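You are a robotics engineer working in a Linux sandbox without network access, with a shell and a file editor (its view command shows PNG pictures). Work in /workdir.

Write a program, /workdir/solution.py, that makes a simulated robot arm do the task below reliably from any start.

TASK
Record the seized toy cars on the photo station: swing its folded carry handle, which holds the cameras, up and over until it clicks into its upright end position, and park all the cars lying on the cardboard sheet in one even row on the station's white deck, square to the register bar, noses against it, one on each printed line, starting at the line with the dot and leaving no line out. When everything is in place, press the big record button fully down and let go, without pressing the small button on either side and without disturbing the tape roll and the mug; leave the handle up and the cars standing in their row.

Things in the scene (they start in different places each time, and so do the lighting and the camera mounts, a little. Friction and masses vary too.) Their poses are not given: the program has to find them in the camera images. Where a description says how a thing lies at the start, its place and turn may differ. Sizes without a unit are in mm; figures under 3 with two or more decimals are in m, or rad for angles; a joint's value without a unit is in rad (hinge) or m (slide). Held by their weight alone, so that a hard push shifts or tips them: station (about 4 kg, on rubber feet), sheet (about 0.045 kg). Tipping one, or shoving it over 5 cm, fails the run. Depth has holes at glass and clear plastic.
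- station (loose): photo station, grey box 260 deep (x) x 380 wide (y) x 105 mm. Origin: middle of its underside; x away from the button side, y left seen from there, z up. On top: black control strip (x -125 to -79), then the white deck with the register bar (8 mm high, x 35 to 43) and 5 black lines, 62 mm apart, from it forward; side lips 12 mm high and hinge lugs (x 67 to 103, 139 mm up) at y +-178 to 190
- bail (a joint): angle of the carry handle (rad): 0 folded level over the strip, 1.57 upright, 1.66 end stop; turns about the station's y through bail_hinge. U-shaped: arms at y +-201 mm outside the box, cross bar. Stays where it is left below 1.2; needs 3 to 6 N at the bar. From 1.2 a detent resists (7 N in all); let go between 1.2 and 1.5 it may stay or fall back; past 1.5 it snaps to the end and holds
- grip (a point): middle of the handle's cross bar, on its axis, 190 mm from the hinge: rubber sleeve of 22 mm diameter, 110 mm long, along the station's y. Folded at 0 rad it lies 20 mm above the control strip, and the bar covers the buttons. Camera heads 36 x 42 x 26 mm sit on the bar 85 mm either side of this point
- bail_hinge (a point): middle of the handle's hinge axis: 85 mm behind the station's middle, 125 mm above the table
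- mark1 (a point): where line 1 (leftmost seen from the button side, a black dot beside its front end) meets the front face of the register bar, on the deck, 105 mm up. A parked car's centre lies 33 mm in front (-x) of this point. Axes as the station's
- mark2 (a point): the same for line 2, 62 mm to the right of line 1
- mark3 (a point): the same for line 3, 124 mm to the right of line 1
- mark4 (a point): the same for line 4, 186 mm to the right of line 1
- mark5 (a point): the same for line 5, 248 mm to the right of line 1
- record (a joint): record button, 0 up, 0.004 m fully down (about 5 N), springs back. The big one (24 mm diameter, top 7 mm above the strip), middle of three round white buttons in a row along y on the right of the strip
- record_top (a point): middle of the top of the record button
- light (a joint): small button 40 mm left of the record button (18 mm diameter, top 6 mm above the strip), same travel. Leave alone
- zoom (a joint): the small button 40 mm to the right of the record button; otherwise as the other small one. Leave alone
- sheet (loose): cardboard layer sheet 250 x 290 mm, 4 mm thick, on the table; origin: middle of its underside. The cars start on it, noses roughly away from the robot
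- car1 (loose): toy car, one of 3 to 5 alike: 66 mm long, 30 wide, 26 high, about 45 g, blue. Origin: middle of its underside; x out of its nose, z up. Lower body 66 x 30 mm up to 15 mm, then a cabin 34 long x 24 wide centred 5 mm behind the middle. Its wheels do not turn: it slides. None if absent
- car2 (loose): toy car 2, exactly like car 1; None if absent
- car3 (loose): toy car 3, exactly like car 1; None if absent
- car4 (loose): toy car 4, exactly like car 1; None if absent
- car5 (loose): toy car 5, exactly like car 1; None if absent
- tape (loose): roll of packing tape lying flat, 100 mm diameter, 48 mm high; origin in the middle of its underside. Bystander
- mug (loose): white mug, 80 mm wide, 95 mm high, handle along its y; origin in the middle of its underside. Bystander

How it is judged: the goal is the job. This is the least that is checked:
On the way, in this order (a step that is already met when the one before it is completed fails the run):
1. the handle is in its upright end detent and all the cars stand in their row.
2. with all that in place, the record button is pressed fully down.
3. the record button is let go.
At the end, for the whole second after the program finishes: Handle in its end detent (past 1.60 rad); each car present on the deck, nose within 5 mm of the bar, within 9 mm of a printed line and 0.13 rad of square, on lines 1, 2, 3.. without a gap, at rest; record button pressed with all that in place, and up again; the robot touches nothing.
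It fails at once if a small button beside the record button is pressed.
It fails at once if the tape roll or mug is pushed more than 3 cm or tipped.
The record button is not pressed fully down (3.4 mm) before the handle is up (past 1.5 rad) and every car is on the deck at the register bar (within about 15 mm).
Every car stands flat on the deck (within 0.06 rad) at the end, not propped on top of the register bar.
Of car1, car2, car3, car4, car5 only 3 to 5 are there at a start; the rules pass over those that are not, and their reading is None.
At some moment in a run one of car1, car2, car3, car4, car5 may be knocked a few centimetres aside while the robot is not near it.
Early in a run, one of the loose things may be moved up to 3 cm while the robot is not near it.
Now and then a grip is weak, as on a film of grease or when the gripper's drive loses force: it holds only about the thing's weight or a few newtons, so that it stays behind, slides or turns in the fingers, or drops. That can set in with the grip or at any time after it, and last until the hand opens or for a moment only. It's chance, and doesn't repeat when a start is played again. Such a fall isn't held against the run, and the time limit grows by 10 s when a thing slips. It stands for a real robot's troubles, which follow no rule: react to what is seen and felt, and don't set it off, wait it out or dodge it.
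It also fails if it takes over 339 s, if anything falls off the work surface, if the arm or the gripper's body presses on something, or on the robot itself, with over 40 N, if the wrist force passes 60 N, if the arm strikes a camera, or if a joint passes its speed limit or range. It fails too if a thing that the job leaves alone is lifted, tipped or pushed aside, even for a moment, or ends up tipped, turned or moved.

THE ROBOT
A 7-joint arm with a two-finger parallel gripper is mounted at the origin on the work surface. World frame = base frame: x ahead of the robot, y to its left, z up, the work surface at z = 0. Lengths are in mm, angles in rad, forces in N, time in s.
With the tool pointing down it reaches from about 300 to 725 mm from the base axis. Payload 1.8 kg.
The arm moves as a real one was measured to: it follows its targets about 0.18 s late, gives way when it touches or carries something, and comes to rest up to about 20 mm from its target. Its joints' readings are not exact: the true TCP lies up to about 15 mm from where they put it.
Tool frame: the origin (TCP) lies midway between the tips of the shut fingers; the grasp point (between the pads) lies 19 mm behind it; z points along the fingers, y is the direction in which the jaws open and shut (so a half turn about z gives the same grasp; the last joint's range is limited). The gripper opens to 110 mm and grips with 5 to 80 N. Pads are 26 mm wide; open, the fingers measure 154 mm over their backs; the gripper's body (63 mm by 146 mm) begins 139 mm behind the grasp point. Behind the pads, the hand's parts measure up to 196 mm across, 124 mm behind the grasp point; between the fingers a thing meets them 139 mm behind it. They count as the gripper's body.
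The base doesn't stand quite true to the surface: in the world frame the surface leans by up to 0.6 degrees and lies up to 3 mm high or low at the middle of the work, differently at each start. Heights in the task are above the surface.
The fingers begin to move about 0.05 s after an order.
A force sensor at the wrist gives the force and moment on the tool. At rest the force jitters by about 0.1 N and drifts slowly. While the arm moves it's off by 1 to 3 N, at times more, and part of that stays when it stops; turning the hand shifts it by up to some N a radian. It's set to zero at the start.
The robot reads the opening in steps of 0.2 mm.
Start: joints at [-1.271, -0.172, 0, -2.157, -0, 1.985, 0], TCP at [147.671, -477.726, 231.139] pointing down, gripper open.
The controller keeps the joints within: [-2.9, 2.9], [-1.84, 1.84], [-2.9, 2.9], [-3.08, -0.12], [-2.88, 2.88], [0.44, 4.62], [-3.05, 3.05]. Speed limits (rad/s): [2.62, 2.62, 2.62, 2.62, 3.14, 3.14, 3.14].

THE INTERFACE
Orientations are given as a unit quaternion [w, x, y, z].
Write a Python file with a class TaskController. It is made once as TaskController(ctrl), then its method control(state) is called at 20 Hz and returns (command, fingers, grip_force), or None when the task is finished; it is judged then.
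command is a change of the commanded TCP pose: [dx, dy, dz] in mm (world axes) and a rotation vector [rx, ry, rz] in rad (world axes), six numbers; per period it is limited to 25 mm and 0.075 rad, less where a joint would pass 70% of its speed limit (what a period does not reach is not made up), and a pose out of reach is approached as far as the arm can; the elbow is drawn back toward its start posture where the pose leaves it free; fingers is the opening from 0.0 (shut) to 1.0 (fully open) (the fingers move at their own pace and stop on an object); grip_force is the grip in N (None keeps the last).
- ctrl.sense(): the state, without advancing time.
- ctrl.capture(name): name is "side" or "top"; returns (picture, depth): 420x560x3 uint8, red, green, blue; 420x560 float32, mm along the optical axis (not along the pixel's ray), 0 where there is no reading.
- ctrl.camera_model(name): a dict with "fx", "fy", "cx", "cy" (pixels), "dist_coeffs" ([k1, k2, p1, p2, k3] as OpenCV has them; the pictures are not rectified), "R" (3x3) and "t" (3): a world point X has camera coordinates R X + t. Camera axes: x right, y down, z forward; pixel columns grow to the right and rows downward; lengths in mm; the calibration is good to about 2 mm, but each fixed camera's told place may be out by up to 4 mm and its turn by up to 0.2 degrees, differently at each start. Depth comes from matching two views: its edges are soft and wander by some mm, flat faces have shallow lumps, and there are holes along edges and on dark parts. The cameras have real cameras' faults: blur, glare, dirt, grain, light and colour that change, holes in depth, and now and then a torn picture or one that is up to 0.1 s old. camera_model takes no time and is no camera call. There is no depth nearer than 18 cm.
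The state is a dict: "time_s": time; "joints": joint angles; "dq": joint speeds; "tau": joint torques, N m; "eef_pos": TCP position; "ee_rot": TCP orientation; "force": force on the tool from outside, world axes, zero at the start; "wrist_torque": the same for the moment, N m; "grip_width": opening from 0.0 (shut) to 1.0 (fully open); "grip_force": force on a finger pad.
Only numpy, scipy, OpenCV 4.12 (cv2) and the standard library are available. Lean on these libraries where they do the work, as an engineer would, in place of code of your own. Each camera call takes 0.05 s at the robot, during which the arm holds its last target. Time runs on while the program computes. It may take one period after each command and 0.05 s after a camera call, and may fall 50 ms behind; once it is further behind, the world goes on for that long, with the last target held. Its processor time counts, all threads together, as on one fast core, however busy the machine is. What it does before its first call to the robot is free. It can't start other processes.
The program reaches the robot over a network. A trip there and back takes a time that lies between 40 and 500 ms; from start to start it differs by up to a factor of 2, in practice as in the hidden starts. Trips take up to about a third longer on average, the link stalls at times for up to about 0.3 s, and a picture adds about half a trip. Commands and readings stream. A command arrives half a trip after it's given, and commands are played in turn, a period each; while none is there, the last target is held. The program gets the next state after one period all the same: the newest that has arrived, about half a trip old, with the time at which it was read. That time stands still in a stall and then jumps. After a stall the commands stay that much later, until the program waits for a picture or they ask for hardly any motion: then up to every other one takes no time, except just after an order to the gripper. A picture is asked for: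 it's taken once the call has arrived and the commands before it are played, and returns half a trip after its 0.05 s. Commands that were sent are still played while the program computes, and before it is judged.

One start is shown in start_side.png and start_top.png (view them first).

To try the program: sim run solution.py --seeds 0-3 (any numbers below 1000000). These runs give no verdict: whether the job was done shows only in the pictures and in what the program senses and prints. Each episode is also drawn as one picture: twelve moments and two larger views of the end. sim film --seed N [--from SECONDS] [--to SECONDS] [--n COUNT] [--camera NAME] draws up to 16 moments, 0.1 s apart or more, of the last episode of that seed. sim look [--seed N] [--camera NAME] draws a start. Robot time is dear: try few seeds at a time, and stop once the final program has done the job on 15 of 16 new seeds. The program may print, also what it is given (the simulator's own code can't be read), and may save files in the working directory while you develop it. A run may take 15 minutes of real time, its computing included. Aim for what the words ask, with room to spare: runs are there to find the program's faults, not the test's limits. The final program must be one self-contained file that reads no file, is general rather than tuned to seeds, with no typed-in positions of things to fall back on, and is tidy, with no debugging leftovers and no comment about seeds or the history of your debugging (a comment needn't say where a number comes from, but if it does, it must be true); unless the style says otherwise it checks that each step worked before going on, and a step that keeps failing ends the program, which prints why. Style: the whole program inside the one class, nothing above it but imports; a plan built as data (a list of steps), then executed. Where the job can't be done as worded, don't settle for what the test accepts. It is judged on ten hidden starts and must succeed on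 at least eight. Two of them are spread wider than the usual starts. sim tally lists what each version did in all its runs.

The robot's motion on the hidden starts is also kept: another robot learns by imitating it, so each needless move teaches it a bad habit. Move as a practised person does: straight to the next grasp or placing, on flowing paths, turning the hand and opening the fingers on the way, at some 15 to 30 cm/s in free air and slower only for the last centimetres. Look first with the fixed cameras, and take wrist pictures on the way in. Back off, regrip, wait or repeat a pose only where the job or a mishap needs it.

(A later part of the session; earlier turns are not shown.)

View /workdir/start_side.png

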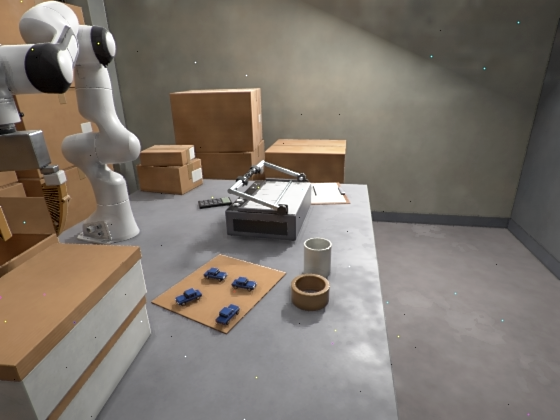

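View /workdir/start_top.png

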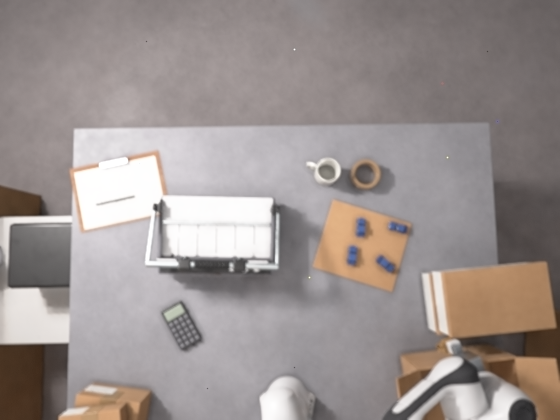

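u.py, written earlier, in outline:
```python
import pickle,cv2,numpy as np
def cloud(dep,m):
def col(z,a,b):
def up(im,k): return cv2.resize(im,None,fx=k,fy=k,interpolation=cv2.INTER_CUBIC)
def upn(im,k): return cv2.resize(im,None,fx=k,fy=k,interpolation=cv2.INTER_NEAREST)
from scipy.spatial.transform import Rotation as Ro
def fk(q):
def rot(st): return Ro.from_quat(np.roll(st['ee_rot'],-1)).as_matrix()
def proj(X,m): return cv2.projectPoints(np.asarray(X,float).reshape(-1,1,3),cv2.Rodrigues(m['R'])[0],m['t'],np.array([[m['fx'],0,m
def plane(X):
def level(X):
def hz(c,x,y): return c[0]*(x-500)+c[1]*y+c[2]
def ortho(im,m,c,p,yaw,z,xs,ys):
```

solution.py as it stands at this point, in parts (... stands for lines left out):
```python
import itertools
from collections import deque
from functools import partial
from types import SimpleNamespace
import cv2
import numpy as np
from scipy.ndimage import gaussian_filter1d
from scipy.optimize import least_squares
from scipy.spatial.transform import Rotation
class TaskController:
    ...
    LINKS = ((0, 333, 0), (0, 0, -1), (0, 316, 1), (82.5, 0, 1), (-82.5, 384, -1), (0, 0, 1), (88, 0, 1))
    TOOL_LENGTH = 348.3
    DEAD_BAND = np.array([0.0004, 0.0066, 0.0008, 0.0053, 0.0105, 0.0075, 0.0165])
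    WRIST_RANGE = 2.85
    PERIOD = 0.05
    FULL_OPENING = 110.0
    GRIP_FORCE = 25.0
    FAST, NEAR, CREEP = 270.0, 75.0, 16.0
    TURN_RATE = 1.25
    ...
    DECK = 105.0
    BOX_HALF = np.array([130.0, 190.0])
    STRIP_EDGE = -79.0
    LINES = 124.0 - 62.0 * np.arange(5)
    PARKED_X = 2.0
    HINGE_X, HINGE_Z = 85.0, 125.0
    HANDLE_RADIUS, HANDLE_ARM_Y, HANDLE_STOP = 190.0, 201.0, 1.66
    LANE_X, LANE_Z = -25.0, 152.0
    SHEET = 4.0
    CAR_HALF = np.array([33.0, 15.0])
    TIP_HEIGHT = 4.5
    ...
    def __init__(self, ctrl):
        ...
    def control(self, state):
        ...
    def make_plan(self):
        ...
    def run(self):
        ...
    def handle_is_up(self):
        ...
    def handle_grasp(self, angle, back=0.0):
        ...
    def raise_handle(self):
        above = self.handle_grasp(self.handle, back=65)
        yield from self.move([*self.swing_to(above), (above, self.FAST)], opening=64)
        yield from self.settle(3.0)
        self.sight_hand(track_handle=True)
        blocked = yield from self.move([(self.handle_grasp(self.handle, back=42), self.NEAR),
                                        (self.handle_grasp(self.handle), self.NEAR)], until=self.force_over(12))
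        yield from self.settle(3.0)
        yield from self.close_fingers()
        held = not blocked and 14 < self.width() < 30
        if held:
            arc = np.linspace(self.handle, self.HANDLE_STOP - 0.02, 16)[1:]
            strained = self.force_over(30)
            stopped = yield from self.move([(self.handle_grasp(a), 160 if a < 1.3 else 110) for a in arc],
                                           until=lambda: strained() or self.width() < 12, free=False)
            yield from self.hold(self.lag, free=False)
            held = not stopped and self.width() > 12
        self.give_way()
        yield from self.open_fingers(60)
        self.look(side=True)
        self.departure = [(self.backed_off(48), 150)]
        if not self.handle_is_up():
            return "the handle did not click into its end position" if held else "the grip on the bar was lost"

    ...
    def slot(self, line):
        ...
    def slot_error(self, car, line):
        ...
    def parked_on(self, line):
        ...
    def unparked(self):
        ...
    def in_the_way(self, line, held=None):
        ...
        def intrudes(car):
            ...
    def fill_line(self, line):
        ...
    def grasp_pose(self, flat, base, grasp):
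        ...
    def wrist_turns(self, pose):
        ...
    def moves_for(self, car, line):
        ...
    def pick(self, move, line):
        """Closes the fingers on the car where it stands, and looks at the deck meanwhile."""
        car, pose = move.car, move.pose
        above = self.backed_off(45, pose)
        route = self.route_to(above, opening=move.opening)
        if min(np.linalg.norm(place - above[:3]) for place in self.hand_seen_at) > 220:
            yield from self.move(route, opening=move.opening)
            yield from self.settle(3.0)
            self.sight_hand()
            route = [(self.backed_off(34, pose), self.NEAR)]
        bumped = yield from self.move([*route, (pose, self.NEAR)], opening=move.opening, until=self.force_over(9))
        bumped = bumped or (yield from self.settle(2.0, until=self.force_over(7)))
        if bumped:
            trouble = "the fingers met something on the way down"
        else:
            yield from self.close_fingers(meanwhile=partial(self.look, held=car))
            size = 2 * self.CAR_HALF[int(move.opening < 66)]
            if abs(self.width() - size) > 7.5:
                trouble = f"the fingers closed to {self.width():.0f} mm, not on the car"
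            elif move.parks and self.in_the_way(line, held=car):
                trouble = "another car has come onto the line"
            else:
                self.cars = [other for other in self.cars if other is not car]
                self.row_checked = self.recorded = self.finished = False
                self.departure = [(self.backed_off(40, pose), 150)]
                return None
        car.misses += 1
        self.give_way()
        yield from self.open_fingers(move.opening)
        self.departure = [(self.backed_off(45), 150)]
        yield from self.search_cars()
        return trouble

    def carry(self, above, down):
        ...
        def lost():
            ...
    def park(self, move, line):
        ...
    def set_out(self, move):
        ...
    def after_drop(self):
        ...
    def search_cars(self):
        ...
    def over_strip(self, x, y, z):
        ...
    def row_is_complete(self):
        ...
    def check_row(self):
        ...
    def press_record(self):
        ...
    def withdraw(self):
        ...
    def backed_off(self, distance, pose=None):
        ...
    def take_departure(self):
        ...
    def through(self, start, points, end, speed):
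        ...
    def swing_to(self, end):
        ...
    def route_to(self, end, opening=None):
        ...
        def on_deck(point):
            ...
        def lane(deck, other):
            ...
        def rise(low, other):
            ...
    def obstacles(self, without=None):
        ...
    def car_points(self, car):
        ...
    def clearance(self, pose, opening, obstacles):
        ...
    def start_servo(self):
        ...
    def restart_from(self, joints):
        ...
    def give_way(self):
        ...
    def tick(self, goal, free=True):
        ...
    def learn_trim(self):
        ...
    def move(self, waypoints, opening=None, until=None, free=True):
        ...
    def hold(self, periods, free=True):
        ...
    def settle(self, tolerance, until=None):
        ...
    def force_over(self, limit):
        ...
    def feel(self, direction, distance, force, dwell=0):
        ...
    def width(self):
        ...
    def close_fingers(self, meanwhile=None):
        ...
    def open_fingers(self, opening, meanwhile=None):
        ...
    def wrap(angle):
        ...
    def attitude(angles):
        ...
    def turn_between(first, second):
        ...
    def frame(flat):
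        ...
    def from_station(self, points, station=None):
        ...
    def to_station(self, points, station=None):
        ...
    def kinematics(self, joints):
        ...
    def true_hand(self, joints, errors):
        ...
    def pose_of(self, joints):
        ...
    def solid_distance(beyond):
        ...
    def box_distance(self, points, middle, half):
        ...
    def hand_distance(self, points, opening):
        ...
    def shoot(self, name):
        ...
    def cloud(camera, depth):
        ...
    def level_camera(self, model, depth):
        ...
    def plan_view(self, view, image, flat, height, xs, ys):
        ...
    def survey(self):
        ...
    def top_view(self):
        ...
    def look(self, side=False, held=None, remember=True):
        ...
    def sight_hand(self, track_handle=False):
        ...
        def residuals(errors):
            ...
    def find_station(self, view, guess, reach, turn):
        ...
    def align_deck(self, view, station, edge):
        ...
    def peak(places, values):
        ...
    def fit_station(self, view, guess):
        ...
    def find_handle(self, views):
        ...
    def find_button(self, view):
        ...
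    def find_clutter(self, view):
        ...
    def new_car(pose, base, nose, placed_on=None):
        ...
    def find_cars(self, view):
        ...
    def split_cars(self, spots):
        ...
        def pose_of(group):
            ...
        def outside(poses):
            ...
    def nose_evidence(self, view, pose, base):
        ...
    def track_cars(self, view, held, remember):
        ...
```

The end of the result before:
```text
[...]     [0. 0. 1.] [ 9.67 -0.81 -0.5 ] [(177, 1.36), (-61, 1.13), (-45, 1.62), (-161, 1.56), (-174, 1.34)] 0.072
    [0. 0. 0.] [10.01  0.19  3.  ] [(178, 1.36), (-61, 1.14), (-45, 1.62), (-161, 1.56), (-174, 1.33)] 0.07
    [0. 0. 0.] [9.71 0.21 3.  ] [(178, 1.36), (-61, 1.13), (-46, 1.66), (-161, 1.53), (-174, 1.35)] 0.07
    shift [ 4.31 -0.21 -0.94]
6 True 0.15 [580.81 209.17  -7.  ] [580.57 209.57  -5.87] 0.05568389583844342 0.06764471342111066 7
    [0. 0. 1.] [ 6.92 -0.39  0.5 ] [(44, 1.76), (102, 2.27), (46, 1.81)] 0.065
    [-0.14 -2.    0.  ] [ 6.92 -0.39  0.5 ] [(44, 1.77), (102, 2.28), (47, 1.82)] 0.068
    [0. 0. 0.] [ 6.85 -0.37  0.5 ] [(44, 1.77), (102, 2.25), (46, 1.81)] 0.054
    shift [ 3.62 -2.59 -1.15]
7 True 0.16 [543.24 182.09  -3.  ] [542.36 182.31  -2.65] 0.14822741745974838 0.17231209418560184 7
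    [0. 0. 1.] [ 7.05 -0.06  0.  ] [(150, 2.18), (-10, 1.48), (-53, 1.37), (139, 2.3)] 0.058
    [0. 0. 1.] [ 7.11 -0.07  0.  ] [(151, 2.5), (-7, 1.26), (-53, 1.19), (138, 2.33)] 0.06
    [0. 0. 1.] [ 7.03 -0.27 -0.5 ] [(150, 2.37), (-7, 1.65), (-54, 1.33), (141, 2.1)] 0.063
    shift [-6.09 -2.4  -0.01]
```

```bash
cd /workdir; mkdir -p runs; cat > wrap.py <<'E'

import pickle as _pk, os as _os, traceback as _tb
_Base=TaskController
class _Ctrl:
    def __init__(s,c,o): s.c=c;s.o=o
    def sense(s): return s.c.sense()
    def camera_model(s,n): return s.c.camera_model(n)
    def capture(s,n):
        r=s.c.capture(n);s.o.put(('cap',n,r,s.c.sense()));return r
class TaskController(_Base):
    def __init__(s,c):
        np.set_printoptions(suppress=True,precision=1,linewidth=200)
        s.id=str(int(abs(c.camera_model('top')['t'].sum())*1000)%100000)
        s.f=open(f'/workdir/runs/{s.id}.pkl','wb');print('ID',s.id)
        s.put(('models',c.camera_model('top'),c.camera_model('side')))
        super().__init__(_Ctrl(c,s));s.phase='start'
    def put(s,x): _pk.dump(x,s.f);s.f.flush()
    def say(s,*a):
        t=' '.join(str(x) for x in a);s.put(('say',s.state['time_s'],t))
    def control(s,st):
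        r=super().control(st)
        if r is not None: s.put(('tick',s.phase,st,s.goal.copy(),s.pose_of(st['joints']),s.trim.copy(),s.opening))
        return r
    def cars_text(s):
        o=[]
        for c in s.cars:
            if c.base>50:
                l=int(np.argmin(abs(s.LINES-s.to_station([*c.pose[:2],0])[1])));o.append(f'L{l+1}{s.slot_error(c,l)*[1,1,100]}n{c.nose:.1f}')
            else: o.append(f'{c.pose*[1,1,57.3]}n{c.nose:.1f}')
            if not getattr(c,'upright',True): o[-1]+='TUMBLED'
        return ' '.join(o)
    def survey(s):
        r=super().survey();s.say('survey',s.station*[1,1,100],s.handle,'lag',s.lag,s.cars_text());return r
    def look(s,*a,**k):
        super().look(*a,**k);s.say('look',s.station*[1,1,100],round(s.handle,2),s.button,'bias',s.placing_bias,s.cars_text())
    def sight_hand(s,*a,**k):
        b=s.pose_of(s.state['joints']);g=s.goal;super().sight_hand(*a,**k);s.say('sight',(s.goal-g)*[1,1,1,100,100,100],s.errors*np.r_[[1000]*7,1,1,1],s.station*[1,1,100])
    def pick(s,m,*a):
        s.say('pick',m.pose*[1,1,1,57,57,57],m.grasp,m.opening,m.parks,round(m.room,1))
        return (yield from super().pick(m,*a))
    def feel(s,d,*a,**k):
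        s.phase='feel';r=yield from super().feel(d,*a,**k);s.phase='felt'
        s.say('feel',np.array(d),r,s.to_station(s.pose_of(s.state['joints'])[:3]),s.state['force'],round(s.width(),1));return r
for _n in('move','settle','hold','close_fingers','open_fingers'):
    def _mk(n):
        def f(s,*a,**k):
            s.phase=n
            r=yield from getattr(_Base,n)(s,*a,**k)
            if n=='close_fingers': s.say('closed',round(s.width(),1),s.state['grip_force'],(s.pose_of(s.state['joints'])-s.goal)*[1,1,1,100,100,100],s.state['force'])
            return r
        return f
    setattr(TaskController,_n,_mk(_n))
E
cat > lg.py <<'E'
from u import *
import sys
def load(i):
    f=open(f'runs/{i}.pkl','rb');o=[]
    while 1:
        try:o.append(pickle.load(f))
        except Exception: return o
if __name__=='__main__':
    np.set_printoptions(precision=1)
    L=load(sys.argv[1]);a,b=(map(float,sys.argv[2:4]) if len(sys.argv)>2 else (0,0));k=int(sys.argv[4]) if len(sys.argv)>4 else 1;n=0
    for e in L:
        if e[0]=='say' and (b==0 or a<e[1]<b):print(f'{e[1]:.1f}',e[2])
        if e[0]=='tick' and a<e[2]['time_s']<b:
            n+=1
            if n%k==0:print(f"{e[2]['time_s']:.2f} {e[1]:7.7}",e[3][:3],(e[4]-e[3])*[1,1,1,100,100,100],'F',e[2]['force'],'w',round(e[2]['grip_width']*110,1),round(e[2]['grip_force'],1),e[5][:3])
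E
cat > go.sh <<'E'
cat solution.py wrap.py $2 > dev.py; sim run dev.py --seeds $1 > last.txt; cat last.txt
E
sh go.sh 0-0; python3 lg.py $(grep -oP 'ID \K\d+' last.txt)
```

```text
seed 0: ran (72.94 s, 0.32 s of it while the program computed)
  peaks (forces smoothed over 0.04 s; joint_speed as a share of its limit): {'wrist_N': 14.89, 'joint_speed': 0.35}
  printed:
    ID 26519
    19.9 s, park a car on line 1: the fingers met something on the way down.
    36.9 s, park a car on line 2: the fingers met something on the way down.
    43.3 s, park a car on line 1: the fingers met something on the way down.
    48.9 s, park a car on line 1: the fingers met something on the way down.
    54.7 s, park a car on line 1: the fingers met something on the way down.
    60.3 s, park a car on line 1: the fingers met something on the way down.
    66.0 s, park a car on line 1: the fingers met something on the way down.
    71.6 s, park a car on line 1: the fingers met something on the way down.
    Giving up: could not park a car on line 1: the fingers met something on the way down.
seed 0 drawn, picture: /workdir/pics/film_11_0.png
1 run
0.6 survey [554.6 246.6 -12. ] 0.15337420858791814 lag 8 [580.9 -96.9 306.5]n1.5 [ 579.7 -194.8  137.5]n2.3 [ 472.9 -143.   165.9]n1.8 [ 471.3 -264.   352.8]n1.6 [469.5 -47.4   6.1]n1.7
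6.0 sight [-3.8  8.1 -2.  -0.6  0.9 -1.3] [ 1.9  1.4  2.  -0.5 16.9 -3.6  2.2  0.8  3.1 -0.7] [554.6 246.6 -12. ]
8.1 closed 19.2 25.000117924064398 [ 0.1  0.6 -0.3  0.  -0.1 -0.2] [ 0.6 -0.1  0. ]
12.0 look [554.6 246.6 -12. ] 1.62 None bias [0. 0.] [581.3 -97.5 305.8]n2.8 [ 580.  -194.7  138.7]n3.8 [ 472.6 -143.1  165.2]n3.0 [ 471.3 -264.   352.8]n2.8 [468.4 -47.7   6.8]n2.5
12.0 pick [581.3 -97.5   8.5 -54.    0.    0. ] (0, 0, 0) 54 True 17.8
15.7 sight [-1.4  2.7 -1.4 -0.   0.9 -0.6] [  2.2   1.1   3.7  -3.8  17.8 -11.4   3.4   3.6   3.6  -0.2] [554.6 246.6 -12. ]
19.9 look [559.7 245.9 -12. ] 1.58 [-110.  -95.] bias [0. 0.] [584.7 -99.1 303.8]n3.7 [ 581.4 -196.1  139.3]n4.8 [472.3 -47.6   5.4]n2.9 [ 475.4 -143.   164.4]n3.7 [ 472.  -263.5  352.5]n3.6
19.9 pick [472.3 -47.6   8.5   5.3   0.    0. ] (0, 0, 0) 54 True 34.6
23.5 look [559.7 245.9 -12. ] 1.58 [-110.  -95.] bias [0. 0.] [ 581.6 -196.2  138.7]n5.5 [ 471.5 -262.7  350.9]n3.9 [584.7 -99.1 303.8]n3.7 [472.3 -47.6   5.4]n2.9 [ 475.4 -143.   164.4]n3.7
23.6 closed 27.6 24.97117806226015 [ 3.   0.8  0.2 -0.2 -0.7 -0.1] [-0.7 -0.1  0.2]
27.8 feel [ 0  0 -1] True [ -3.4 123.3 110.3] [-1.8 -0.1  5.7] 27.6
29.0 feel [ 1.  -0.1  0. ] True [ -2.6 123.8 110.7] [-5.4  0.5  2.4] 27.6
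29.7 look [559.5 246.1 -11.5] 1.59 [-110.  -94.] bias [0. 0.] [585.3 -99.5 304.5]n3.9 [ 582.3 -196.1  138.6]n6.1 [ 476.2 -142.7  164.5]n4.1 [ 472.1 -262.6  352.2]n4.2
29.7 pick [ 472.1 -262.6    8.5   -7.8    0.     0. ] (0, 0, 0) 54 True 23.0
36.9 look [559.6 246.  -11.7] 1.58 [-110.  -94.] bias [0.  1.3] [585.5 -99.  303.7]n4.4 L1[-8.8  1.5  4.3]n3.0 [ 582.7 -196.2  138. ]n6.5 [ 475.9 -143.   163.8]n4.5 [ 473.1 -263.5  352.1]n4.5
36.9 pick [567.6 371.5 109.5  -4.2   0.    0. ] (0, 0, 0) 54 True 15.2
43.3 look [559.8 245.9 -12. ] 1.58 [-110.  -95.] bias [0.  1.3] [585.5 -99.  303.7]n4.7 L1[-9.3  1.6  4.6]n3.0 [ 582.2 -196.   138.2]n6.8 [ 476.1 -142.9  164.4]n4.8 [ 472.8 -263.7  353.1]n4.8
43.3 pick [567.6 371.5 109.5  -4.2   0.    0. ] (0, 0, 0) 54 True 15.1
48.9 look [559.6 245.9 -12. ] 1.59 [-110.  -95.] bias [0.  1.3] [585.5 -99.  303.7]n5.0 L1[-9.   1.5  4.4]n3.0 [ 582.7 -196.3  137.8]n7.1 [ 472.8 -263.7  353.1]n4.9 [ 401.6 -132.6  165.5]n1.5
48.9 pick [567.6 371.4 109.5  -4.3   0.    0. ] (0, 0, 0) 54 True 15.2
54.7 look [559.4 245.9 -12. ] 1.59 [-110.  -95.] bias [0.  1.3] [585.5 -99.  303.7]n5.2 L1[-8.9  1.6  4.6]n3.0 [ 582.7 -196.3  137.8]n7.2 [ 472.8 -263.7  353.1]n5.0 [ 401.6 -132.6  165.5]n2.5
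54.7 pick [567.6 371.5 109.5  -4.2   0.    0. ] (0, 0, 0) 54 True 15.1
60.3 look [559.6 245.9 -12. ] 1.59 [-110.  -95.] bias [0.  1.3] [585.5 -99.  303.7]n5.3 L1[-9.1  1.6  4.6]n3.0 [ 582.7 -196.3  137.8]n7.4 [ 473.  -263.6  352.4]n5.1 [ 401.6 -132.6  165.5]n3.2
60.3 pick [567.6 371.5 109.5  -4.2   0.    0. ] (0, 0, 0) 54 True 15.1
66.0 look [559.8 245.9 -12. ] 1.59 [-110.  -95.] bias [0.  1.3] [585.5 -99.  303.7]n5.3 L1[-9.2  1.6  4.6]n3.0 [ 582.7 -196.3  137.8]n7.5 [ 473.  -263.6  352.4]n5.1 [ 401.4 -132.5  165.3]n3.7
66.0 pick [567.6 371.5 109.5  -4.2   0.    0. ] (0, 0, 0) 54 True 15.1
71.6 look [559.8 245.9 -12. ] 1.59 [-110.  -95.] bias [0.  1.3] [585.5 -99.  303.7]n5.4 L1[-9.3  1.6  4.6]n3.0 [ 582.7 -196.3  137.8]n7.5 [ 473.  -263.6  352.4]n5.1 [ 401.6 -132.6  165.5]n4.1
```

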